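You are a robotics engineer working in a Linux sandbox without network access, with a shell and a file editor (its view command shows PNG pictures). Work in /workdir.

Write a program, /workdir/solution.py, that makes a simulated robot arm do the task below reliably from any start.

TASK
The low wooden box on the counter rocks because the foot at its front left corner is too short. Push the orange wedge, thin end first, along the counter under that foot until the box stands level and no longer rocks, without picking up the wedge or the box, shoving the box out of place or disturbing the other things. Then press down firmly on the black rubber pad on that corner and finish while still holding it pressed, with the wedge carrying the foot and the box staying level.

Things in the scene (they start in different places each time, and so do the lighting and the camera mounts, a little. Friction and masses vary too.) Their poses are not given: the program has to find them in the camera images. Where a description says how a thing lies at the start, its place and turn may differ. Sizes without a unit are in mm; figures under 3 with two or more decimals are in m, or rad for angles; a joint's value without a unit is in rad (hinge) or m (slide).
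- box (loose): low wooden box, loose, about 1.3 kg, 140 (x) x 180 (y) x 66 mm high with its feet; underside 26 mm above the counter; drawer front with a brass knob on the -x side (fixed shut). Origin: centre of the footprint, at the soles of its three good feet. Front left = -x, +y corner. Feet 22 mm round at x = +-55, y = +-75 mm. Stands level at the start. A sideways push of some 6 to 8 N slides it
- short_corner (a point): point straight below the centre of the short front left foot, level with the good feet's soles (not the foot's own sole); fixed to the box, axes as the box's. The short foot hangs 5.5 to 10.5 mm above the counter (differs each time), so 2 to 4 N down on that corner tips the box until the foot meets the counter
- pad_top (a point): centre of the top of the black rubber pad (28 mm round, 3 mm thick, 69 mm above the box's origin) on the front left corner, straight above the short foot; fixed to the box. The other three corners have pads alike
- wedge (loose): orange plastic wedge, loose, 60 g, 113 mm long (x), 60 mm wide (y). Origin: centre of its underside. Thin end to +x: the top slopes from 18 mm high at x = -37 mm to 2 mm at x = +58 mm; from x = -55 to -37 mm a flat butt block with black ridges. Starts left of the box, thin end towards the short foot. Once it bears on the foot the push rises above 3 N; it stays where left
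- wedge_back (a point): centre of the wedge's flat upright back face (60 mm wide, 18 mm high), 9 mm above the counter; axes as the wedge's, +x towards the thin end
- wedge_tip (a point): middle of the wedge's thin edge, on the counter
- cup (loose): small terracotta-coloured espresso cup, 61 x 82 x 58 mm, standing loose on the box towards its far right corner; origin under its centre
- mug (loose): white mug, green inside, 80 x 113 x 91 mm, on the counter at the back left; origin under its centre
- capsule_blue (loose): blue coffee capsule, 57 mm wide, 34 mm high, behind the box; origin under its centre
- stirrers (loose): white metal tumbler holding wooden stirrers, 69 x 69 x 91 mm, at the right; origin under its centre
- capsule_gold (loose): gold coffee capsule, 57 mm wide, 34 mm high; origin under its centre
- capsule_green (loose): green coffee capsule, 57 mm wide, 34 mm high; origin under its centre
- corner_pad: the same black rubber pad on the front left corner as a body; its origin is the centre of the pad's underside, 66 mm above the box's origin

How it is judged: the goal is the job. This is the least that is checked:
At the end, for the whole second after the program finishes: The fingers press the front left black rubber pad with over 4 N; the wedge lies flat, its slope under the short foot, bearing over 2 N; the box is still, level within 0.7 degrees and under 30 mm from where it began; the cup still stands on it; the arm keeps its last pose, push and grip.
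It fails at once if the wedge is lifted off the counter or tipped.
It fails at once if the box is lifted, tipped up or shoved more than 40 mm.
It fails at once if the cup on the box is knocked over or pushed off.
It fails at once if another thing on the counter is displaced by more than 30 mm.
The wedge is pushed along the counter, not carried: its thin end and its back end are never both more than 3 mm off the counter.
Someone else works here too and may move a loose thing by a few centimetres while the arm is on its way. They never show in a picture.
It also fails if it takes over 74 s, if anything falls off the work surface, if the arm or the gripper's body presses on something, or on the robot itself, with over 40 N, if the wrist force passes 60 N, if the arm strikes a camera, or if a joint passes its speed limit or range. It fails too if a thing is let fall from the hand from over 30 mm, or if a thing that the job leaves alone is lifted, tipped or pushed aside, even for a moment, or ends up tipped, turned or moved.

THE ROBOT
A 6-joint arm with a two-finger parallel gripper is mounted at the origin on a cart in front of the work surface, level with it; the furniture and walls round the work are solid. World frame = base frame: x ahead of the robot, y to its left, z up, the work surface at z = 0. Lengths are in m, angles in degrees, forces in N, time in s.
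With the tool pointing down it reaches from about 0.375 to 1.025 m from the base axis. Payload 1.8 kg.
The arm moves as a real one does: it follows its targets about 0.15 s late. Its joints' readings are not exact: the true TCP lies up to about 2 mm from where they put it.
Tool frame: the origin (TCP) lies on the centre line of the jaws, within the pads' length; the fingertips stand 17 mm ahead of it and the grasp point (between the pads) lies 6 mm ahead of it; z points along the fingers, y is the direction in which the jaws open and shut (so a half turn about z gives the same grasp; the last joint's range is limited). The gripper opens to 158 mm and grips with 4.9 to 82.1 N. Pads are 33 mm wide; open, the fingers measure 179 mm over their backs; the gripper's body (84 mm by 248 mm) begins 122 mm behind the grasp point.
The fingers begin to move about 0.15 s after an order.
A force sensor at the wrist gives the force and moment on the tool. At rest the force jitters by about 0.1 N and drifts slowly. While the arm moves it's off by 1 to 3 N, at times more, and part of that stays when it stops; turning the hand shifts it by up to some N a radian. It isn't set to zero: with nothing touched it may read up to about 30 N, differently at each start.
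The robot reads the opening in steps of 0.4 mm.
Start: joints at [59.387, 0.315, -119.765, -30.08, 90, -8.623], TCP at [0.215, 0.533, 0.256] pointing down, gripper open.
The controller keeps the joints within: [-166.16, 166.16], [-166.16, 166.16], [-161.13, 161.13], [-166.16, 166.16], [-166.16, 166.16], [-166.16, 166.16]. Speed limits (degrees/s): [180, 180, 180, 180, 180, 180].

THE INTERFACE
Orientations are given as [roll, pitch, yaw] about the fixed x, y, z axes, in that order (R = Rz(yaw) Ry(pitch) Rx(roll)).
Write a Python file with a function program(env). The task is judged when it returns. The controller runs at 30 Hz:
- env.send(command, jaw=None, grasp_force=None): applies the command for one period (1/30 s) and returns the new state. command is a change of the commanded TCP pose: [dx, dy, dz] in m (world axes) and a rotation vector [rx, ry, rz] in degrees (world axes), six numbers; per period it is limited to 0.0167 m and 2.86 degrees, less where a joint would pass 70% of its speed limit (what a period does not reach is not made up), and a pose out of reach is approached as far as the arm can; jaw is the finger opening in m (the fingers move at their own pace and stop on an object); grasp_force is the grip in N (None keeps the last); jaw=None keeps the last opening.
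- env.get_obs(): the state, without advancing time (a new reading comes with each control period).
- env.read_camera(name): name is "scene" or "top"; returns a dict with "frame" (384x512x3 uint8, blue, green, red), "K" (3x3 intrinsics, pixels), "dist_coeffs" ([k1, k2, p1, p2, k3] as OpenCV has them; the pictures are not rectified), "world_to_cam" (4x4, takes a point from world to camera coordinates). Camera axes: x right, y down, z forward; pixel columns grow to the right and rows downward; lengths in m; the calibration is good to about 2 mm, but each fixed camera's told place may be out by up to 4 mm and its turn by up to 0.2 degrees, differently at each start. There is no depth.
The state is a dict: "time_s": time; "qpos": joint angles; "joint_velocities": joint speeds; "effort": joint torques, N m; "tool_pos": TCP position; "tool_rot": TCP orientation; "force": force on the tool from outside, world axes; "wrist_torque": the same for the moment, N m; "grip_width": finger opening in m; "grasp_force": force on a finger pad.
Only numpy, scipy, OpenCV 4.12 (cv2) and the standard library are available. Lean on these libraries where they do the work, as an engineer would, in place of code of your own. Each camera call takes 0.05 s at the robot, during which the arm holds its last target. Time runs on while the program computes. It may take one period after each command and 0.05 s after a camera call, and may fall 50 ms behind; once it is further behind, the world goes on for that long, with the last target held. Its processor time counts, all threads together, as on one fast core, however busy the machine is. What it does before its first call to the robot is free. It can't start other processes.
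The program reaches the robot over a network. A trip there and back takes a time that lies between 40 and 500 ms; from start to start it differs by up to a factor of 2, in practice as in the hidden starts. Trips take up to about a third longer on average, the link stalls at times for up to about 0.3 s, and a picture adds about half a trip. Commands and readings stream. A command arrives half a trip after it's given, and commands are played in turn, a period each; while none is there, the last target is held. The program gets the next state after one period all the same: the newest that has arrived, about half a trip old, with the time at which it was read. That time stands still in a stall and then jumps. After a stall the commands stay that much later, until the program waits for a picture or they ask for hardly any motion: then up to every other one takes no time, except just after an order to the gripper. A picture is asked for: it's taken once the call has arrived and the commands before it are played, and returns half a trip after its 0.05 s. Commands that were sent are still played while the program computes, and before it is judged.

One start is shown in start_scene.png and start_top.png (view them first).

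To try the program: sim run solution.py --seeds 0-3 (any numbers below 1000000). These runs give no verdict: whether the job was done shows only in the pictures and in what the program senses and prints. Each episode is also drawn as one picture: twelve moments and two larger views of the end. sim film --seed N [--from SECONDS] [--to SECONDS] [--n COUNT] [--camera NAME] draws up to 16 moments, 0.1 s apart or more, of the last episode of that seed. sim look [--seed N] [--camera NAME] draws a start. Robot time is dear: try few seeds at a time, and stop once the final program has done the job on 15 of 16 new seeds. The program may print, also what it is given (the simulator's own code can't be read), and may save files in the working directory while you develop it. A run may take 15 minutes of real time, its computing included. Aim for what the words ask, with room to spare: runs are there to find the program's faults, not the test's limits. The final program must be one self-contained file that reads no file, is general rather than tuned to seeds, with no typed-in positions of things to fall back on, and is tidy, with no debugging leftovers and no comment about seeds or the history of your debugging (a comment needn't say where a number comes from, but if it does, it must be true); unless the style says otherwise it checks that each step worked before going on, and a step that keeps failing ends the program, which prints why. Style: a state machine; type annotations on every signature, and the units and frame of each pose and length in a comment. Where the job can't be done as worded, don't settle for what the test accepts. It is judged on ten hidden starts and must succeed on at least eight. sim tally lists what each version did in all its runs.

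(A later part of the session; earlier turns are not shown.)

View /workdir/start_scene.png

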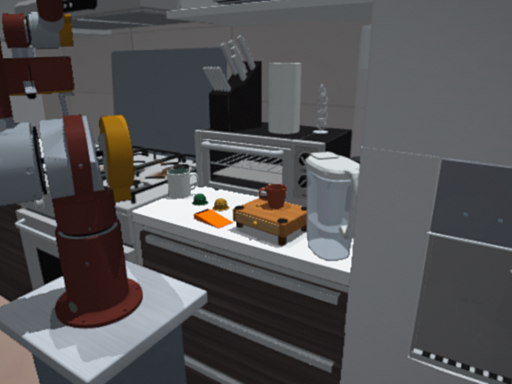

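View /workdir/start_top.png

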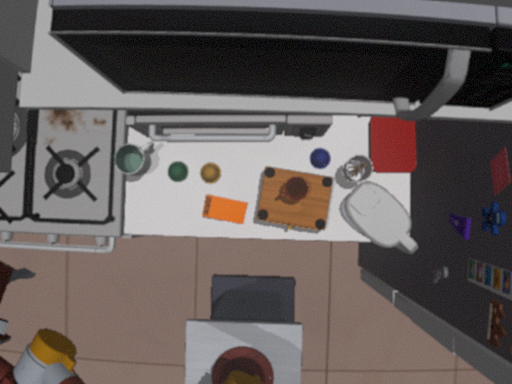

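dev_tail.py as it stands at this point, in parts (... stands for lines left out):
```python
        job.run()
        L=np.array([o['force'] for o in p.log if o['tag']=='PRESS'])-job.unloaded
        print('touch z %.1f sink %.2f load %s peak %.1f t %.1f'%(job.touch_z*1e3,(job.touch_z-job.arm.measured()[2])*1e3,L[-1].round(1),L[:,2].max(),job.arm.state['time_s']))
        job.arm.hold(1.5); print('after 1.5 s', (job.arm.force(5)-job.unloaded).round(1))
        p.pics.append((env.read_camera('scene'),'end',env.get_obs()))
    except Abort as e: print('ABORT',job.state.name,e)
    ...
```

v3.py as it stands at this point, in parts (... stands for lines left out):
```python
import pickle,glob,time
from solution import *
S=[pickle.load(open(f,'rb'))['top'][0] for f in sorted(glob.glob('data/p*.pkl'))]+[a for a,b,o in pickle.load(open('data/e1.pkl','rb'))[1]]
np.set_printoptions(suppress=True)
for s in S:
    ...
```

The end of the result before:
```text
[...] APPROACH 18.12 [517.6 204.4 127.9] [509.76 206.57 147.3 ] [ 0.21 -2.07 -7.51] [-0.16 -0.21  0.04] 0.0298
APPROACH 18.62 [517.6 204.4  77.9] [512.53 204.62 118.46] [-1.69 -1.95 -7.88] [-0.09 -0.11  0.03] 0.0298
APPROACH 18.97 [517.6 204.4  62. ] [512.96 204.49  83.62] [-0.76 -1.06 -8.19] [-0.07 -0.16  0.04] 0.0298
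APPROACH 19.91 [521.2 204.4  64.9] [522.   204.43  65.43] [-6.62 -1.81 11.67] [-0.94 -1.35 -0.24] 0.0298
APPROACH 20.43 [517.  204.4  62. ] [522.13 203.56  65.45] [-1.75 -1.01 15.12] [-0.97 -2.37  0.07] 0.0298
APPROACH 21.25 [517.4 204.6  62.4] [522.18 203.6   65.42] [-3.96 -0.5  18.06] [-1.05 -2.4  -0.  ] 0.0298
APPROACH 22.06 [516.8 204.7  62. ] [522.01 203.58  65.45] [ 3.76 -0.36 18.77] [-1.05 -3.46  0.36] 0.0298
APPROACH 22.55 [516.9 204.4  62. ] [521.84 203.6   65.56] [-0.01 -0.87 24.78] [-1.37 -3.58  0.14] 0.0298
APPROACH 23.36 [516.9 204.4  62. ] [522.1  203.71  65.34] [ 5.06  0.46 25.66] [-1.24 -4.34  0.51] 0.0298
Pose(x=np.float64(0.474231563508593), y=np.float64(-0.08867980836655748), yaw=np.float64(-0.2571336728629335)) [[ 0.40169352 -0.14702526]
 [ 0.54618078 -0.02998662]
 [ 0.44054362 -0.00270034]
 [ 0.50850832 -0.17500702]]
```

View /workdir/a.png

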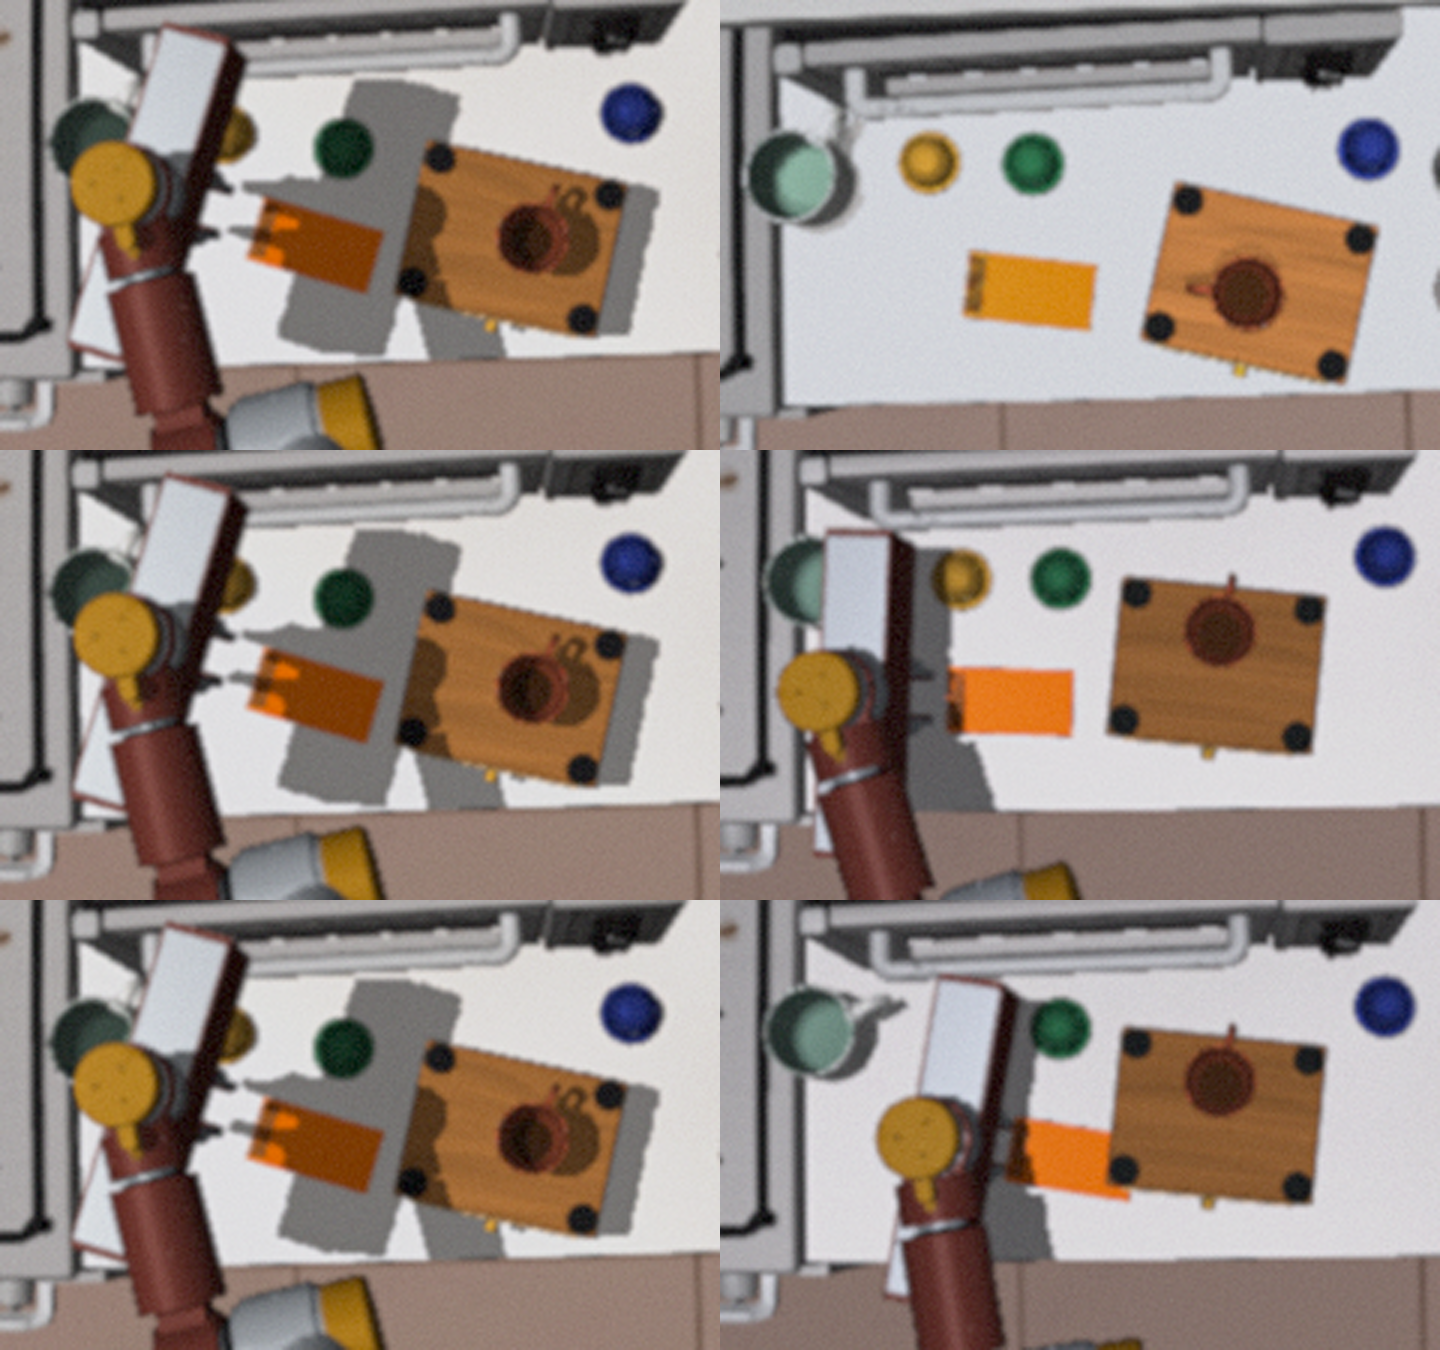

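```bash
cd /workdir; cat > v5.py <<'E'
import pickle
from solution import *
np.set_printoptions(suppress=True,linewidth=200)
D=[('e1',a,o) for a,b,o in pickle.load(open('data/e1.pkl','rb'))[1][1:]]
for f in ['r206','r2504']: D+=[(f,a,o) for a,t,o in pickle.load(open(f'data/{f}.pkl','rb'))[1][1:6]]
for f,a,o in D:
    p=Picture(a); m=p.mask((14,140,70),(26,255,255))
    m=cv2.morphologyEx(m,cv2.MORPH_OPEN,cv2.getStructuringElement(cv2.MORPH_ELLIPSE,(15,15)))
    z=Rotation.from_euler('xyz',o['tool_rot'],degrees=True).apply([0,0,1])
    out=[]
    for h in (0.34,0.36,0.38,0.40):
        c=o['tool_pos']-h*z; best=None
        for cn in cv2.findContours(m,cv2.RETR_LIST,cv2.CHAIN_APPROX_NONE)[0]:
            ce,r=cv2.minEnclosingCircle(p.locate(cn,c[2]).astype(np.float32))
            if np.linalg.norm(ce-c[:2])<0.04: best=np.r_[ce-c[:2],r]*1e3
        out.append(None if best is None else best.round(1))
    print(f,(o['tool_pos']*1e3).round(),*out,o['qpos'].round())
# handle front edge, at the height where it was met
for f in ['p0_788','p1_2504','p2_206','p3_2762']:
    a=pickle.load(open(f'data/{f}.pkl','rb'))['top'][0]; p=Picture(a)
    g=np.stack(np.meshgrid(np.arange(.4,-.2,-.001),np.arange(.72,.54,-.001))[::-1],-1)
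    im=np.dstack([p.sample(a['frame'][...,k],g,0.177) for k in range(3)]); im[100,::10]=(0,0,255); im[::10,150]=(0,0,255)
    globals().setdefault('L',[]).append(im)
cv2.imwrite('a.png',cv2.resize(np.vstack(L),None,fx=1.5,fy=1.5))
e=pickle.load(open('data/e1.pkl','rb'))[1]
cv2.imwrite('b.png',np.hstack([cv2.resize(e[i][1]['frame'][100:240,130:260],None,fx=5,fy=5,interpolation=cv2.INTER_CUBIC) for i in (3,5)]))
E
python3 v5.py
```

View /workdir/a.png

View /workdir/b.png

```text
e1 [435. 244. 164.] [-3.  -0.5 29.1] [-2.2 -6.6 28.5] [ -1.5 -12.7  27.8] [ -0.8 -18.8  27.1] [  19.   -1. -137.  -46.   91.  -71.]
e1 [433. 242.  23.] [-3.1  0.1 29.6] [-2.5 -5.1 29. ] [ -1.8 -10.3  28.5] [ -1.1 -15.4  27.9] [  19.   23. -142.  -76.   91.  -72.]
e1 [434. 158.  23.] [-2.7  1.5 28.8] [-2.  -2.1 28.2] [-1.4 -5.7 27.7] [-0.7 -9.2 27.1] [   9.   21. -147.  -78.   91.  -81.]
e1 [434. 124.  23.] [-3.   0.6 29.1] [-2.3 -2.3 28.5] [-1.7 -5.2 28. ] [-1.1 -8.  27.4] [   5.   21. -148.  -79.   91.  -86.]
e1 [426.  23.  92.] [-1.4  4.8 29.3] [-0.6  3.7 28.7] [ 0.2  2.7 28.1] [ 1.   1.6 27.4] [  -9.    3. -150.  -62.   91.  -99.]
e1 [426.  24.  85.] [-0.6  5.7 30. ] [ 0.2  4.6 29.4] [ 1.   3.5 28.8] [ 1.8  2.4 28.1] [  -9.    4. -150.  -64.   91.  -99.]
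r206 [519. 206.  67.] [ 1.4  0.3 29.6] [-0.  -4.7 29. ] [-1.5 -9.7 28.4] [ -3.  -14.8  27.8] [  13.   20. -132.  -62.   90.  121.]
r206 [366. 368. 152.] [ 3.6 -2.5 28.3] [  5.2 -11.4  27.7] [  6.8 -20.4  27.1] [  8.4 -29.3  26.5] [  36.    4. -134.  -48.   90.  144.]
r206 [522. 205.  66.] [ 1.7 -0.3 29.5] [ 0.5 -5.3 28.9] [ -0.8 -10.3  28.3] [ -2.  -15.3  27.7] [  13.   20. -132.  -63.   90.  120.]
r206 [362. 368. 148.] [ 3.2 -2.5 28. ] [  4.6 -11.4  27.4] [  6.  -20.3  26.8] [  7.4 -29.2  26.2] [  36.    4. -135.  -48.   90.  143.]
r206 [522. 204.  65.] [ 2.  -0.2 29.1] [ 0.8 -5.2 28.5] [ -0.5 -10.3  28. ] [ -1.8 -15.3  27.4] [  13.   20. -132.  -63.   90.  121.]
r2504 [484. 234.  67.] [-0.5 -4.9 29. ] [ -0.9 -10.4  28.4] [ -1.4 -15.9  27.8] [ -1.8 -21.4  27.3] [  17.   18. -135.  -63.   90.  109.]
r2504 [483. 232.  24.] [-0.4 -5.8 27.9] [ -0.8 -11.   27.3] [ -1.2 -16.3  26.8] [ -1.6 -21.5  26.2] [  16.   25. -136.  -71.   90.  109.]
r2504 [484. 197.  24.] [-0.8 -5.9 27.9] [ -1.3 -10.5  27.3] [ -1.7 -15.   26.8] [ -2.2 -19.6  26.3] [  13.   24. -138.  -72.   90.  108.]
r2504 [484. 178.  24.] [-1.8 -6.9 28.5] [ -2.3 -11.1  27.9] [ -2.7 -15.3  27.4] [ -3.1 -19.5  26.8] [  11.   24. -139.  -73.   90.  108.]
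r2504 [484. 162.  24.] [-0.5 -6.  28.2] [-1.  -9.9 27.7] [ -1.4 -13.8  27.1] [ -1.8 -17.7  26.6] [   9.   24. -140.  -73.   90.  109.]
```

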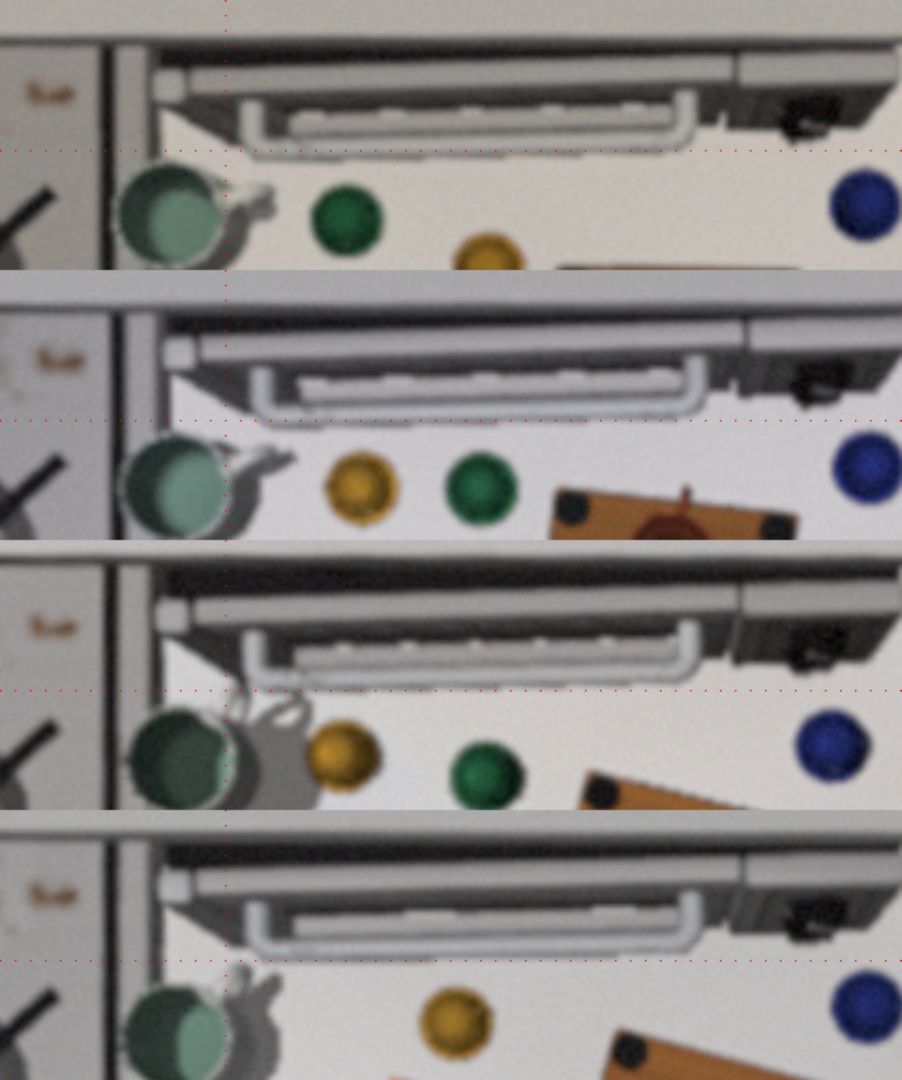

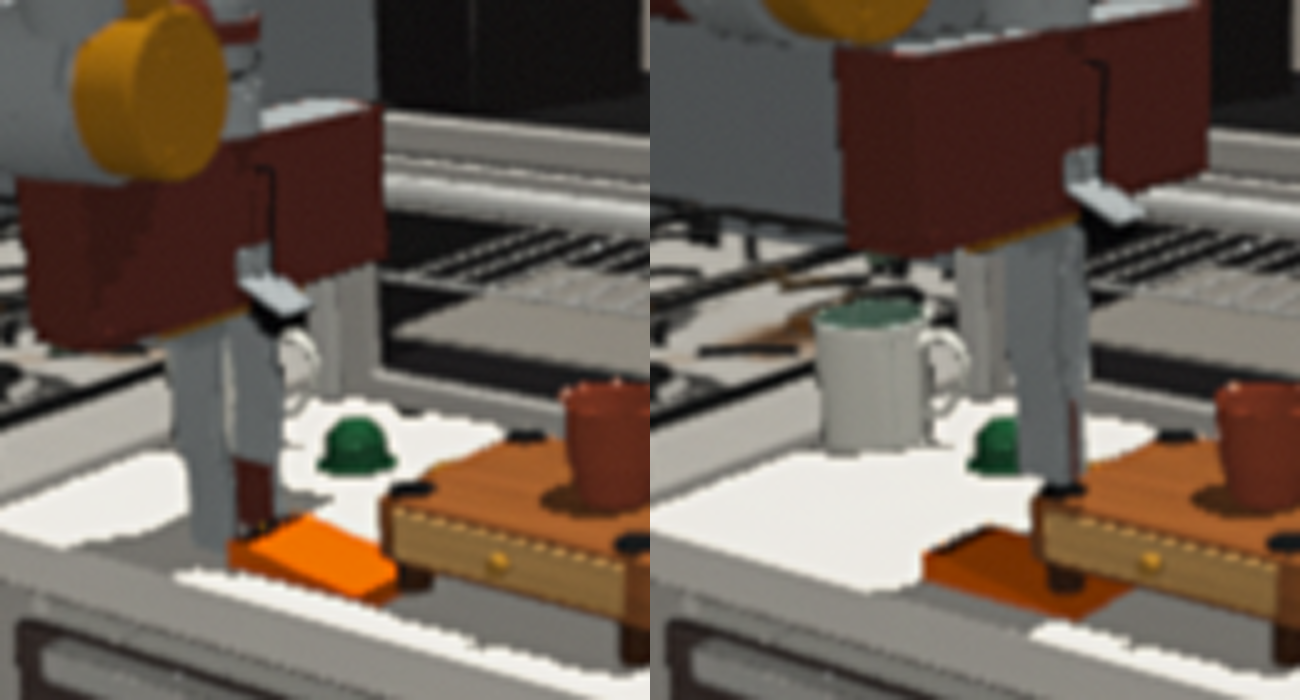

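```bash
cd /workdir; cat > edit1.py <<'E'
s=open('solution.py').read()
def between(a,b,new):
    global s
    i=s.index(a); j=s.index(b,i) if b else len(s); s=s[:i]+new+s[j:]
def rep(a,b):
    global s
    assert s.count(a)==1,a; s=s.replace(a,b)
between('"""Push the wedge','from __future__','''"""Push the wedge under the box's short foot, then hold the pad above that foot pressed.

The flat back of the shut fingers pushes the wedge's back face, so that the wedge turns
with the hand and can be steered at the foot. The gripper's long body lies along the push
and leans towards the robot, clear of the oven behind the counter. The last stretch is a
slow creep that ends when the wrist feels the foot. The fingers then press the pad, which
also tests whether the box still rocks.

Unless a comment says otherwise: lengths in m, angles in rad, forces in N, times in s, all
in the world (= robot base) frame as the top camera sees it. A "hand pose" is
[x, y, z, heading, lean]: the point midway between the fingertips, the direction in which
the fingers' back faces, and the hand's roll about that direction (0 = pointing down).
"""
''')
between('# Hand, in m','class Abort','''# Hand, in m in the tool frame.
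FINGERTIP_Z = 0.017
FINGERS_HALF_SIZE = np.array([0.0105, 0.0165])  # shut: along the heading and across it
WRIST_Z = -0.28  # about where the wrist's axes meet
CAP_Z, CAP_RADIUS = -0.323, 0.030  # the yellow cap on top of the wrist
TOOL_IN_HAND = Rotation.from_euler("xyz", [np.pi, 0.0, np.pi / 2])
MIN_WRIST_REACH = 0.43  # m from the base axis: nearer, the elbow runs short of range
MAX_LEAN = np.radians(15.0)

# Heights of the fingertips, in m above the counter.
TRANSIT_Z = 0.135  # above the mug and the cup
HOVER_Z = 0.045  # above the wedge and the capsules
PUSH_Z = 0.006  # of their lowest corner
ABOVE_PAD_Z = PAD_Z + 0.022

# Pushing. The *_X values are in m in the wedge frame.
CONTACT_X = BACK_X - FINGERS_HALF_SIZE[0]  # fingertips, on the back face
STANDOFF_X = CONTACT_X - 0.014  # fingertips, on the way down
LOOKOUT_X = -0.165  # fingertips, where the hand hides none of the wedge
CREEP_FROM_X = BEARS_FIRST_X + 0.006  # foot's centre, where the creep starts
CREEP_TO_X = BEARS_LAST_X - 0.008  # foot's centre, where the creep gives up
TURN_RADII = (np.inf, 0.6, 0.35, 0.25, 0.18, 0.13)  # m
TURN_OFFSET = 0.08  # m off the wedge's axis that the fingers push, per rad of turn
MAX_OFFSET = 0.009  # m
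PATH_STEP = 0.001  # m between the poses of a planned push
MIN_STROKE = 0.012  # m; a shorter way to the foot is left to the creep
WANTED_GAP = 0.008  # m from the capsules
MAX_MISS = WEDGE_HALF_WIDTH - FOOT_RADIUS  # m, foot's centre from the wedge's axis
UNMOVED = 0.005  # m; a thing seen within this of its last place has not been moved
BEARING_FORCE = 2.0  # N against the push
BUMP_FORCE = 7.0  # N, a contact where none is expected

# Pressing.
PAD_HEIGHT_ERROR = 0.004  # m, searched above and below the pad's nominal height
TOUCH_FORCE = 1.2  # N
PRESS_FORCE = 10.0  # N
PRESS_SLANT = 0.8  # m towards the base per m down: the loaded arm flexes outwards
PRESS_GAIN = 4e-5  # m/s per N of error, low enough for a slow link
SIDE_GAIN = 2e-5  # m/s per N of sideways force
MAX_SINK = 0.0013  # m the fingers may sink after touching; more means that the box rocks

# Speeds in m/s, rad/s for turning.
TRAVEL_SPEED, NEAR_SPEED, PUSH_SPEED = 0.20, 0.05, 0.02
CREEP_SPEED, TOUCH_SPEED = 0.003, 0.0008
TURN_SPEED = np.radians(50.0)

PERIOD = 1.0 / 30.0  # s
RAMP_TIME = 0.35  # s to reach full speed
TIME_LIMIT = 72.0  # s
MAX_RETRIES = 3


''')
between('\n    def hand(self, point','\n\n# ------','')
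rep('''    def mask(self, low''','''    def mask(self, low''')
rep('''        self.warmth = light''','''        self.tint = smooth[..., 2].astype(int) - smooth[..., 0]  # red less blue, in grey levels
        self.warmth = light''')
rep('''def find_box(picture: Picture) -> Optional[Pose]:
    """The box, from two or more of its black pads with wood between them."""
    spots = find_discs(picture, picture.mask((0, 0, 0), (180, 255, 58)), 0.014, PAD_Z)
    wood = picture.mask((6, 100, 40), (18, 255, 255))
''','''def find_cap(picture: Picture, expected: Array) -> Optional[Array]:
    """How far (m, world xy) from its expected place (m, world xyz) the wrist's cap is seen."""
    steps, search = np.arange(-50, 51) * 0.001, 13
    grid = np.stack(np.meshgrid(steps, steps, indexing="ij"), -1)
    yellow = picture.mask((14, 140, 60), (30, 255, 255)).astype(np.float32)
    patch = picture.sample(yellow, expected[:2] + grid, expected[2])
    disc = np.linalg.norm(grid[search:-search, search:-search], axis=-1) < CAP_RADIUS
    match = cv2.matchTemplate(patch, disc.astype(np.float32), cv2.TM_CCOEFF_NORMED)
    peak = np.array(np.unravel_index(match.argmax(), match.shape)) - search
    return peak * 0.001 if match.max() > 0.7 and np.abs(peak).max() < search else None


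def find_pads(picture: Picture) -> Array:
    """World xy (m) of the black spots that could be the box's pads."""
    black = (picture.hsv[..., 2] < 60) & (picture.tint < 25)
    return find_discs(picture, black.astype(np.uint8), PAD_RADIUS, PAD_Z)


def box_unmoved(picture: Picture, box: Pose) -> bool:
    """Whether a pad is seen where the box had one; the hand may hide the others."""
    distances = np.linalg.norm(box.to_world(PAD_XY)[:, None] - find_pads(picture), axis=2)
    return bool(np.any(distances < UNMOVED))


def find_box(picture: Picture) -> Optional[Pose]:
    """The box, from two or more of its black pads with wood between them."""
    spots = find_pads(picture)
    wood = picture.mask((6, 100, 40), (22, 255, 255))
''')
rep('PAD_Z = 0.069\n','PAD_Z, PAD_RADIUS = 0.069, 0.014\n')
rep('(17, 255, 255))\n    rows','(23, 255, 255))\n    rows')
between('def fit_wedge','# ---------------------------------------------------------------- planning','''def scan_edge(picture: Picture, wedge: Pose, box: Pose,
              normal: tuple[int, int]) -> tuple[Array, Array]:
    """Look for the ramp's edge that has this outward normal (wedge frame) near a rough pose.

    Returns the model's points at which the edge is in view (m, wedge frame) and how far
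    outside of them (m) it is seen.
    """
    if normal[1]:
        points = np.linspace([RAMP_X + 0.007, 0.0], [TIP_X - 0.007, 0.0], 20)
        points[:, 1] = normal[1] * WEDGE_HALF_WIDTH
    else:
        points = np.linspace([0.0, -0.022], [0.0, 0.022], 10)
        points[:, 0] = TIP_X if normal[0] > 0 else RAMP_X
    offsets = np.linspace(-0.008, 0.008, 17)  # m along the normal
    scans = wedge.to_world(points[:, None] + np.outer(offsets, normal))
    heights = np.interp(points[:, :1], [RAMP_X, TIP_X], [BUTT_HEIGHT, TIP_HEIGHT])
    profiles = picture.sample(picture.warmth, scans, heights)
    inner, outer = profiles[:, :2].mean(axis=1), profiles[:, -2:].mean(axis=1)
    good = (inner > 0.1) & (outer < 0.5 * inner) & (box_distance(box, scans).min(axis=1) > 0.007)
    covered = (profiles[good] - outer[good, None]) / (inner - outer)[good, None]
    return points[good], offsets[0] + np.ptp(offsets) * covered.mean(axis=1)


def fit_wedge(picture: Picture, wedge: Pose, box: Pose) -> Optional[Pose]:
    """Refine a rough pose on the ramp's sides and on its thin end or, failing that, its top."""
    for _ in range(3):
        left, right, tip, top = ((*scan_edge(picture, wedge, box, normal), normal)
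                                 for normal in ((0, 1), (0, -1), (1, 0), (-1, 0)))
        end = tip if len(tip[0]) >= 4 else top
        if len(left[0]) + len(right[0]) < 8 or len(end[0]) < 4:
            return None
        edges = [(wedge.to_world(points + np.outer(shifts, normal)), points, normal)
                 for points, shifts, normal in (left, right, end)]
        fit = least_squares(
            lambda v: np.concatenate([(Pose(*v).to_local(seen) - points) @ normal
                                      for seen, points, normal in edges]),
            [wedge.x, wedge.y, wedge.yaw], loss="soft_l1", f_scale=0.0005)
        wedge = Pose(fit.x[0], fit.x[1], wrap(fit.x[2]))
    return wedge if np.median(np.abs(fit.fun)) < 0.0015 else None


def tip_in_view(wedge: Pose, box: Pose) -> bool:
    """Whether the wedge's thin end lies clear of the box, seen from above."""
    corners = wedge.to_world([[TIP_X, -WEDGE_HALF_WIDTH], [TIP_X, WEDGE_HALF_WIDTH]])
    return bool(box_distance(box, corners).min() > 0.016)


def wedge_unmoved(picture: Picture, wedge: Pose, box: Pose) -> bool:
    """Whether the thin end, which is all the hand leaves in view, is where it was."""
    tip, left, right = (
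        np.abs(scan_edge(picture, wedge, box, normal)[1]) < UNMOVED
        for normal in ((1, 0), (0, 1), (0, -1)))
    return bool(tip.sum() >= 5 and left.sum() + right.sum() >= 3)


''')
rep('''        tip_in_view = box_distance(box, blob.to_world([front, 0.0])) > 0.012
        origin_x = front + 0.002 - TIP_X if tip_in_view else rear - 0.003 - BACK_X
''','''        cut_off = box_distance(box, blob.to_world([front, 0.0])) < 0.012
        origin_x = rear - 0.003 - BACK_X if cut_off else front + 0.002 - TIP_X
''')
between('def clearance','def program','''@dataclass(frozen=True)
class Push:
    """A planned push."""

    path: list[Pose]  # of the wedge
    offset: float  # m, the fingers' y in the wedge frame
    lean: float  # rad

    def hand(self, x: float, z: float, index: int = 0) -> Array:
        """Hand pose at x (m) in the frame of path[index], its lowest corner at world z (m)."""
        wedge = self.path[index]
        middle_z = z + FINGERS_HALF_SIZE[1] * np.sin(self.lean)
        return np.array([*wedge.to_world([x, self.offset]), middle_z, wedge.yaw, self.lean])

    def clearance(self, capsules: Array) -> float:
        """Least gap (m) from the wedge and the fingers to the capsules (world xy, m)."""
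        local = np.array([pose.to_local(capsules) for pose in self.path])
        gaps = [rectangle_distance(local, np.array([(TIP_X + BACK_X) / 2, 0.0]),
                                   np.array([(TIP_X - BACK_X) / 2, WEDGE_HALF_WIDTH])),
                rectangle_distance(local, np.array([CONTACT_X, self.offset]), FINGERS_HALF_SIZE),
                rectangle_distance(local[0], np.array([STANDOFF_X, self.offset]), FINGERS_HALF_SIZE)]
        return min(gap.min(initial=np.inf) for gap in gaps) - CAPSULE_RADIUS


def plan_push(wedge: Pose, foot: Array, capsules: Array) -> Push:
    """The gentlest push that centres the wedge under the foot and keeps off the capsules."""
    best_cost, best = np.inf, None
    for radius in TURN_RADII:
        path = steer_path(wedge, foot, radius)
        offset = np.clip(TURN_OFFSET * (wedge.yaw - path[-1].yaw), -MAX_OFFSET, MAX_OFFSET)
        spare_reach = np.linalg.norm(path[-1].to_world([CONTACT_X, 0.0])) - MIN_WRIST_REACH
        push = Push(path, offset, np.clip(spare_reach / -WRIST_Z, 0.0, MAX_LEAN))
        seen = np.array([pose.to_local(foot) for pose in path])  # m, wedge frame
        miss = np.abs(seen[seen[:, 0] <= BEARS_FIRST_X, 1]).max()
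        gap = push.clearance(capsules)
        cost = max(miss, 0.002) - 2.0 * min(gap, WANTED_GAP)
        if miss < MAX_MISS and gap > 0.0 and cost < best_cost:
            best_cost, best = cost, push
    if best is None:
        raise Abort("there is no free path that steers the wedge under the foot")
    return best


# ---------------------------------------------------------------- arm

def tool_frame(hand: Array) -> tuple[Array, Rotation]:
    """The TCP's position (m) and orientation in the world frame for a hand pose."""
    rotation = Rotation.from_euler("xyz", [hand[4], 0.0, hand[3]]) * TOOL_IN_HAND
    return hand[:3] - rotation.apply([0.0, 0.0, FINGERTIP_Z]), rotation


class Arm:
    """Streams commands and keeps track of the commanded hand pose."""

    def __init__(self, env: Any) -> None:
        self.env = env
        self.state = env.get_obs()
        self.camera_shift = np.zeros(3)  # m, world axes: the camera's view less the joints'
        self.target = self.measured()  # hand pose
        self.forces: deque[Array] = deque([np.array(self.state["force"])], maxlen=30)
        self.stale = 0  # periods without a new reading

    def rotation(self) -> Rotation:
        """The tool's orientation in the world frame, as the joints report it."""
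        return Rotation.from_euler("xyz", self.state["tool_rot"], degrees=True)

    def on_axis(self, z: float) -> Array:
        """World position (m), as the joints report it, of the tool frame's point [0, 0, z] (m)."""
        return self.state["tool_pos"] + self.rotation().apply([0.0, 0.0, z])

    def measured(self) -> Array:
        """The present hand pose."""
        lean, _, heading = (self.rotation() * TOOL_IN_HAND.inv()).as_euler("xyz")
        return np.array([*(self.on_axis(FINGERTIP_Z) + self.camera_shift), heading, lean])

    def force(self, readings: int = 3) -> Array:
        """Mean of the latest raw force readings (N, world axes)."""
        return np.mean(list(self.forces)[-readings:], axis=0)

    def send(self, shift: Array, turn: Rotation) -> None:
        """One period with the fingers shut: shift (m) and turn the TCP, in world axes."""
        state = self.env.send(np.concatenate([shift, turn.as_rotvec(degrees=True)]), jaw=0.0)
        self.stale = self.stale + 1 if state["time_s"] <= self.state["time_s"] else 0
        self.state = state
        if not self.stale:
            self.forces.append(np.array(state["force"]))
        if state["time_s"] > TIME_LIMIT:
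            raise Abort("out of time")

    def step(self, hand: Array) -> None:
        """Command a nearby hand pose for one period."""
        (old_place, old_turn), (place, turn) = tool_frame(self.target), tool_frame(hand)
        self.target = np.array(hand)
        self.send(place - old_place, turn * old_turn.inv())

    def hold(self, seconds: float) -> None:
        """Keep the target."""
        for _ in range(round(seconds / PERIOD)):
            self.send(np.zeros(3), Rotation.identity())

    def wait_out_stall(self) -> None:
        """Stand still for as long as no readings arrive."""
        while self.stale > 2:
            self.hold(PERIOD)

    def follow(self, hands: list[Array], speed: float,
               until: Optional[Callable[[], bool]] = None) -> bool:
        """Move through hand poses at `speed` (m/s); True if `until` stopped the move."""
        path = np.array([self.target, *hands])
        legs = np.diff(path, axis=0)
        durations = np.maximum(np.linalg.norm(legs[:, :3], axis=1) / speed,
                               np.linalg.norm(legs[:, 3:], axis=1) / TURN_SPEED)
        times = np.concatenate([[0.0], np.cumsum(durations + 1e-9)])
        progress, rate = 0.0, 0.0
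        while progress < times[-1]:
            braking = np.sqrt(2.0 * (times[-1] - progress) / RAMP_TIME)
            rate = min(1.0, rate + PERIOD / RAMP_TIME, braking)
            progress += rate * PERIOD
            self.step(np.array([np.interp(progress, times, column) for column in path.T]))
            if until is not None:
                self.wait_out_stall()
                if until():
                    return True
        return False

    def bump_guard(self) -> Callable[[], bool]:
        """A test for an unexpected contact, against the force read now."""
        free = self.force(6)
        return lambda: bool(np.linalg.norm(self.force() - free) > BUMP_FORCE)

    def settle(self) -> dict[str, Any]:
        """Come to rest; the picture taken on the way also waits for the commands still in flight."""
        self.hold(0.35)
        shot = self.env.read_camera("top")
        self.hold(0.2)
        self.wait_out_stall()
        return shot

    def calibrate(self, picture: Picture) -> None:
        """At rest in free space: line the hand up with the camera and take out any tilt."""
        shift = find_cap(picture, self.on_axis(CAP_Z))
        if shift is not None:
            self.camera_shift[:2] = shift
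        self.target = self.measured()
        self.send(np.zeros(3), tool_frame(self.target)[1] * self.rotation().inv())


# ---------------------------------------------------------------- state machine

class State(Enum):
    SURVEY = auto()  # find the wedge and the box, and plan the push
    RETREAT = auto()  # take the hand out of the camera's way
    APPROACH = auto()  # hover behind the wedge
    LOWER = auto()  # bring the fingertips down behind its back face
    STEER = auto()  # push its thin end up to the foot
    CREEP = auto()  # push on slowly until it bears on the foot
    INSPECT = auto()  # see that the foot stands over its slope
    COVER = auto()  # hover over the pad
    TOUCH = auto()  # feel for the pad
    PRESS = auto()  # build up the force and check that the box does not rock
    DONE = auto()


class Job:
    """One method for each state; each checks its result and returns the next state."""

    wedge: Pose
    box: Pose
    push: Push

    def __init__(self, env: Any) -> None:
        self.arm = Arm(env)
        self.home = self.arm.measured()  # hand pose
        self.capsules = np.empty((0, 2))  # world xy, m
        self.unloaded = np.zeros(3)  # N, world axes: the reading just above the pad
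        self.touch_z = PAD_Z  # m, world height of the fingertips on first touching the pad
        self.strokes = 0
        self.state = State.SURVEY
        self.retries: Counter[State] = Counter()

    def run(self) -> None:
        """Step through the states until the job is done."""
        handlers = {
            State.SURVEY: self.survey, State.RETREAT: self.retreat,
            State.APPROACH: self.approach, State.LOWER: self.lower, State.STEER: self.steer,
            State.CREEP: self.creep, State.INSPECT: self.inspect, State.COVER: self.cover,
            State.TOUCH: self.touch, State.PRESS: self.press}
        while self.state is not State.DONE:
            self.state = handlers[self.state]()

    def retry(self, reason: str, resume: State) -> State:
        """Count a failure of the present state and go on from `resume`, or give up."""
        self.retries[self.state] += 1
        if self.retries[self.state] > MAX_RETRIES:
            raise Abort(reason)
        print(f"{self.state.name}: {reason}; going on from {resume.name}")
        return resume

    def locate_things(self) -> bool:
        """Stop and update the things' poses; False unless the box and the wedge are both seen."""
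        picture = Picture(self.arm.settle())
        self.note_capsules(picture)
        box = find_box(picture)
        wedge = find_wedge(picture, box) if box is not None else None
        if box is None or wedge is None:
            return False
        self.box, self.wedge = box, wedge
        return True

    def note_capsules(self, picture: Picture) -> None:
        """Update the capsules in view; those the arm hides keep their last places."""
        seen = find_capsules(picture)
        hidden = [old for old in self.capsules
                  if not np.any(np.linalg.norm(seen - old, axis=1) < 2 * CAPSULE_RADIUS)]
        self.capsules = np.vstack([seen, *hidden])

    def nothing_moved(self, picture: Picture) -> bool:
        """Whether the planned push still holds, as far as the lowered hand lets the camera see."""
        self.note_capsules(picture)
        if tip_in_view(self.wedge, self.box) and not wedge_unmoved(picture, self.wedge, self.box):
            return False
        return box_unmoved(picture, self.box) and self.push.clearance(self.capsules) > 0.0

    def foot(self) -> Array:
        """World xy (m) of the short foot and of the pad above it."""
        return self.box.to_world(PAD_XY[0])

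    def stroke_steps(self) -> int:
        """Index of the last pose of the planned push at which the wedge cannot yet bear."""
        return sum(pose.to_local(self.foot())[0] >= CREEP_FROM_X for pose in self.push.path[1:])

    def go_to_lookout(self) -> None:
        """Draw the fingers back from the wedge, then up and out of the camera's way."""
        arm = self.arm
        if arm.target[2] < HOVER_Z:
            arm.follow([arm.target - [*(0.007 * unit(arm.target[3])), 0.0, 0.0, 0.0]], NEAR_SPEED)
        raised, lookout = arm.target.copy(), arm.target.copy()
        raised[2] = max(raised[2], 0.1)
        lookout[:3] = *self.wedge.to_world([LOOKOUT_X, 0.0]), TRANSIT_Z
        arm.follow([raised, lookout], TRAVEL_SPEED)

    def press_direction(self) -> Array:
        """Change of hand pose per m of descent that loads the pad straight down."""
        return np.array([*(-PRESS_SLANT * unit(direction(self.foot()))), -1.0, 0.0, 0.0])

    def pad_search_start(self) -> Array:
        """Hand pose from which the slanting search meets the middle of a level box's pad."""
        on_pad = np.array([*self.foot(), PAD_Z, self.arm.target[3], 0.0])
        return on_pad - PAD_HEIGHT_ERROR * self.press_direction()

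    def survey(self) -> State:
        if not self.locate_things():
            self.arm.follow([self.arm.target + (self.home - self.arm.target) / 4], TRAVEL_SPEED)
            return self.retry("cannot see both the wedge and the box", State.SURVEY)
        self.push = plan_push(self.wedge, self.foot(), self.capsules)
        return State.APPROACH

    def retreat(self) -> State:
        self.go_to_lookout()
        return State.SURVEY

    def approach(self) -> State:
        arm, hover = self.arm, self.push.hand(STANDOFF_X, HOVER_Z)
        arm.follow([self.push.hand(STANDOFF_X, TRANSIT_Z)], TRAVEL_SPEED)
        arm.follow([hover], TRAVEL_SPEED)
        picture = Picture(arm.settle())
        if np.linalg.norm((arm.measured() - hover)[:3]) > 0.01 or arm.state["grip_width"] > 0.003:
            return self.retry("the shut fingers did not arrive behind the wedge", State.RETREAT)
        arm.calibrate(picture)
        if not self.nothing_moved(picture):
            return self.retry("something has been moved", State.RETREAT)
        return State.LOWER

    def lower(self) -> State:
        arm = self.arm
        way_down = [self.push.hand(STANDOFF_X, z) for z in (HOVER_Z - 0.008, PUSH_Z)]
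        if arm.follow(way_down, NEAR_SPEED, arm.bump_guard()):
            return self.retry("the fingers met something on the way down", State.RETREAT)
        if self.stroke_steps() * PATH_STEP < MIN_STROKE:
            return State.CREEP
        if not self.nothing_moved(Picture(arm.settle())):
            return self.retry("something has been moved", State.RETREAT)
        return State.STEER

    def steer(self) -> State:
        self.strokes += 1
        if self.strokes > MAX_RETRIES:
            raise Abort("the wedge does not advance when pushed")
        steps = self.stroke_steps()
        hands = [self.push.hand(CONTACT_X, PUSH_Z, i) for i in range(steps + 1)]
        if self.arm.follow(hands, PUSH_SPEED, self.arm.bump_guard()):
            return self.retry("the wedge met something before the foot", State.RETREAT)
        self.wedge = self.push.path[steps]
        return State.RETREAT

    def creep(self) -> State:
        arm = self.arm
        arm.follow([self.push.hand(CONTACT_X - 0.004, PUSH_Z)], PUSH_SPEED)
        arm.settle()
        free = arm.force(6)

        def load() -> float:
            """Force (N) against the push."""
            return float((free - arm.force(4))[:2] @ unit(arm.target[3]))

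        hands = deque(self.push.hand(CONTACT_X, PUSH_Z, i) for i in range(len(self.push.path)))
        while hands and arm.follow(list(hands), CREEP_SPEED, lambda: load() > BEARING_FORCE):
            arm.settle()
            if load() > 0.7 * BEARING_FORCE:
                heading = arm.target[3]
                self.wedge = Pose(*(arm.target[:2] - CONTACT_X * unit(heading)), heading)
                return State.INSPECT
            self.retry("the load on the wedge did not last", State.CREEP)
            while hands and (hands[0] - arm.target)[:2] @ unit(arm.target[3]) <= 0.0:
                hands.popleft()
        return self.retry("the wedge never bore on the foot", State.RETREAT)

    def inspect(self) -> State:
        self.go_to_lookout()
        if not self.locate_things():
            return self.retry("cannot see both the wedge and the box", State.INSPECT)
        along, across = self.wedge.to_local(self.foot())
        if along > CREEP_FROM_X or abs(across) > MAX_MISS + 0.004:
            return self.retry("the wedge stopped without the foot on its slope", State.SURVEY)
        return State.COVER

    def cover(self) -> State:
        arm, above = self.arm, self.pad_search_start()
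        above[2] = ABOVE_PAD_Z
        arm.follow([above], TRAVEL_SPEED)
        picture = Picture(arm.settle())
        if np.linalg.norm((arm.measured() - above)[:3]) > 0.005:
            return self.retry("the fingers did not arrive over the pad", State.COVER)
        arm.calibrate(picture)
        if not box_unmoved(picture, self.box):
            return self.retry("the box has been moved", State.RETREAT)
        return State.TOUCH

    def touch(self) -> State:
        arm, start = self.arm, self.pad_search_start()
        before = arm.force(6)
        arm.follow([start], PUSH_SPEED)
        arm.settle()
        self.unloaded = arm.force(6)
        if self.unloaded[2] - before[2] > 3.0:
            raise Abort("the pad stands higher than on a level box")
        end = start + 2 * PAD_HEIGHT_ERROR * self.press_direction()
        speed = TOUCH_SPEED * np.hypot(1.0, PRESS_SLANT)
        if not arm.follow([end], speed, lambda: (arm.force() - self.unloaded)[2] > TOUCH_FORCE):
            return self.retry("the pad lies lower than on a level box", State.RETREAT)
        self.touch_z = arm.measured()[2]
        return State.PRESS

    def press(self) -> State:
        arm, steady = self.arm, 0.0
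        deadline = arm.state["time_s"] + 8.0
        while arm.state["time_s"] < deadline:
            arm.wait_out_stall()
            load = arm.force(4) - self.unloaded
            if self.touch_z - arm.measured()[2] > MAX_SINK and load[2] < PRESS_FORCE:
                return self.retry("the box still rocks", State.RETREAT)
            steady = steady + PERIOD if abs(load[2] - PRESS_FORCE) < 2.0 else 0.0
            if steady > 1.5:
                print(f"Done: the wedge carries the foot and the pad is held with {load[2]:.1f} N.")
                return State.DONE
            velocity = PRESS_GAIN * (PRESS_FORCE - load[2]) * self.press_direction()
            velocity[:2] += SIDE_GAIN * load[:2]
            arm.step(arm.target + velocity * PERIOD)
        return self.retry("the force on the pad does not settle", State.PRESS)


''')
open('solution.py','w').write(s)
d=open('dev_tail.py').read()
i=d.index('        def look'); j=d.index('    job=J(p)')
d=d[:i]+'''        def locate_things(s):
            w0=getattr(s,'wedge',None); r=super().locate_things()
            if hasattr(s,'wedge'):
                w,b=s.wedge,s.box
                print('%5.1f %-7s %d cam%.2f W %.1f %.1f %.1f B %.1f %.1f %.1f foot %s shift %s'%(s.arm.state['time_s'],s.state.name,r,p.dt,w.x*1e3,w.y*1e3,np.degrees(w.yaw),b.x*1e3,b.y*1e3,np.degrees(b.yaw),(w.to_local(s.foot())*1e3).round(1),s.arm.camera_shift[:2]*1e3), '' if w0 is None else 'vs expected %s %.1f'%((w0.to_local([w.x,w.y])*1e3).round(1),np.degrees(w.yaw-w0.yaw)))
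            return r
        def approach(s):
            q=s.push; print('      plan turn %.1f R %.2f off %.1f lean %.1f clr %.0f'%(np.degrees(q.path[-1].yaw-q.path[0].yaw),.001/(abs(q.path[1].yaw-q.path[0].yaw)+1e-5),q.offset*1e3,np.degrees(q.lean),q.clearance(s.capsules)*1e3))
            return super().approach()
'''+d[j:]
d=d.replace("job.arm.hold(1.5);","C=np.array([o['force'] for o in p.log if o['tag']=='CREEP']); print('creep end',(C[-4:].mean(0)-np.median(C,0)).round(1),'shift',job.arm.camera_shift[:2]*1e3,'q3min %.0f'%min(o['qpos'][2] for o in p.log)); job.arm.hold(1.5);")
open('dev_tail.py','w').write(d)
E
python3 edit1.py; cat > v3.py <<'E'
import pickle,glob,time
from solution import *
np.set_printoptions(suppress=True)
S=[(pickle.load(open(f,'rb'))['top'][0],None) for f in sorted(glob.glob('data/p*.pkl'))]+[(a,o) for a,b,o in pickle.load(open('data/e1.pkl','rb'))[1]]
for f in ['r206','r2504','r6242']: S+=[(a,o) for a,t,o in pickle.load(open(f'data/{f}.pkl','rb'))[1][:6]]
for s,o in S:
    t=time.time();p=Picture(s); b=find_box(p); w=b and find_wedge(p,b); c=find_capsules(p)
    cap=o and find_cap(p,o['tool_pos']+Rotation.from_euler('xyz',o['tool_rot'],degrees=True).apply([0,0,CAP_Z]))
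    if w: 
        f=b.to_world(PAD_XY[0]); t1=time.time();pl=plan_push(w,f,c)
        print(np.round([w.x,w.y,np.degrees(w.yaw),b.x,b.y,np.degrees(b.yaw)],4), w.to_local(f).round(4),len(c),round(pl.clearance(c),3),np.degrees(pl.lean).round(),tip_in_view(w,b),wedge_unmoved(p,w,b),box_unmoved(p,b),cap)
    else: print(b,w,cap)
E
python3 v3.py
```

```text
[  0.4343   0.1466 -89.7707   0.4805  -0.0521  -0.8203] [ 0.1229 -0.0082] 3 0.059 3.0 True True True None
[  0.4792   0.145  -92.348    0.5076  -0.044   -6.33  ] [ 0.1091 -0.0136] 3 0.049 12.0 True True True None
[   0.4907    0.1217 -107.9915    0.4896   -0.0569  -14.219 ] [ 0.099  -0.0058] 3 0.026 13.0 True True True None
[   0.5102    0.1162 -104.6742    0.496    -0.0766  -15.3812] [ 0.1144 -0.019 ] 3 0.021 15.0 True True True None
[  0.4343   0.1466 -89.7707   0.4805  -0.0521  -0.8203] [ 0.1229 -0.0082] 3 0.059 3.0 True True True None
[  0.4343   0.1465 -89.7344   0.4805  -0.052   -0.8676] [ 0.1226 -0.0082] 3 0.059 3.0 True True True [-0.003  0.005]
[  0.4343   0.1466 -89.7324   0.4803  -0.0519  -0.7344] [ 0.1227 -0.0086] 3 0.059 3.0 True True True [-0.003  0.005]
[  0.4349   0.093  -89.9598   0.4804  -0.0521  -0.7396] [ 0.0694 -0.0085] 3 0.058 3.0 False False True [-0.003  0.004]
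[  0.4348   0.059  -89.4115   0.4802  -0.0528  -0.4661] [ 0.0363 -0.0093] 3 0.058 3.0 False False True [-0.003  0.004]
Pose(x=np.float64(0.480078648176535), y=np.float64(-0.05293799723356585), yaw=np.float64(-0.00981956800760253)) None [-0.002  0.006]
Pose(x=np.float64(0.480078648176535), y=np.float64(-0.05293799723356585), yaw=np.float64(-0.00981956800760253)) None [-0.002  0.006]
[   0.4907    0.1217 -107.9136    0.4891   -0.0569  -14.4365] [ 0.0988 -0.006 ] 3 0.026 13.0 True True True None
[   0.4908    0.1214 -107.9124    0.4893   -0.0566  -14.07  ] [ 0.0987 -0.0065] 2 0.032 13.0 True True True [0.004 0.003]
[   0.4906    0.1217 -107.7642    0.4895   -0.0569  -14.2542] [ 0.099  -0.0061] 3 0.026 13.0 True True True [0.002 0.004]
[   0.4907    0.1214 -107.5905    0.4893   -0.0566  -14.0602] [ 0.0986 -0.007 ] 2 0.032 13.0 True True True [0.003 0.004]
[   0.4908    0.1217 -107.9321    0.4895   -0.0569  -14.2542] [ 0.099  -0.0059] 3 0.026 13.0 True True True [0.002 0.004]
[   0.4907    0.1214 -107.5406    0.4891   -0.0566  -14.2001] [ 0.0986 -0.0072] 2 0.032 13.0 True True True [0.003 0.004]
[  0.4793   0.145  -92.4042   0.5075  -0.044   -6.3809] [ 0.1091 -0.0135] 3 0.049 12.0 True True True None
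[  0.4792   0.1449 -92.3295   0.5076  -0.0439  -6.2835] [ 0.1089 -0.0137] 3 0.049 12.0 True True True [ 0.    -0.001]
[  0.4793   0.1449 -92.3862   0.5079  -0.0436  -6.3359] [ 0.1086 -0.0132] 3 0.049 12.0 True True True [-0.001 -0.002]
[  0.4772   0.1226 -95.6955   0.5078  -0.0439  -6.4883] [ 0.0869 -0.0069] 2 0.055 12.0 False False True [-0.001 -0.003]
[  0.475    0.1054 -97.3936   0.5079  -0.0439  -6.4321] [ 0.0697 -0.0043] 2 0.055 12.0 False False True [-0.001 -0.002]
[  0.4722   0.0894 -99.9032   0.5075  -0.0438  -6.3399] [ 0.0537 -0.0018] 2 0.056 12.0 False False True [-0.001 -0.003]
[  0.475    0.1142 -98.1415   0.4742  -0.0887 -14.7327] [ 0.1202 -0.018 ] 3 0.05 8.0 True True True None
[  0.475    0.1142 -98.1332   0.4742  -0.0887 -14.7327] [ 0.1201 -0.018 ] 3 0.049 8.0 True True True None
[  0.475    0.1142 -98.0933   0.4742  -0.0887 -14.7327] [ 0.1201 -0.0181] 3 0.049 8.0 True True True None
[  0.4749   0.1142 -98.1186   0.4745  -0.0887 -14.6044] [ 0.1202 -0.0179] 3 0.049 8.0 True True True None
```

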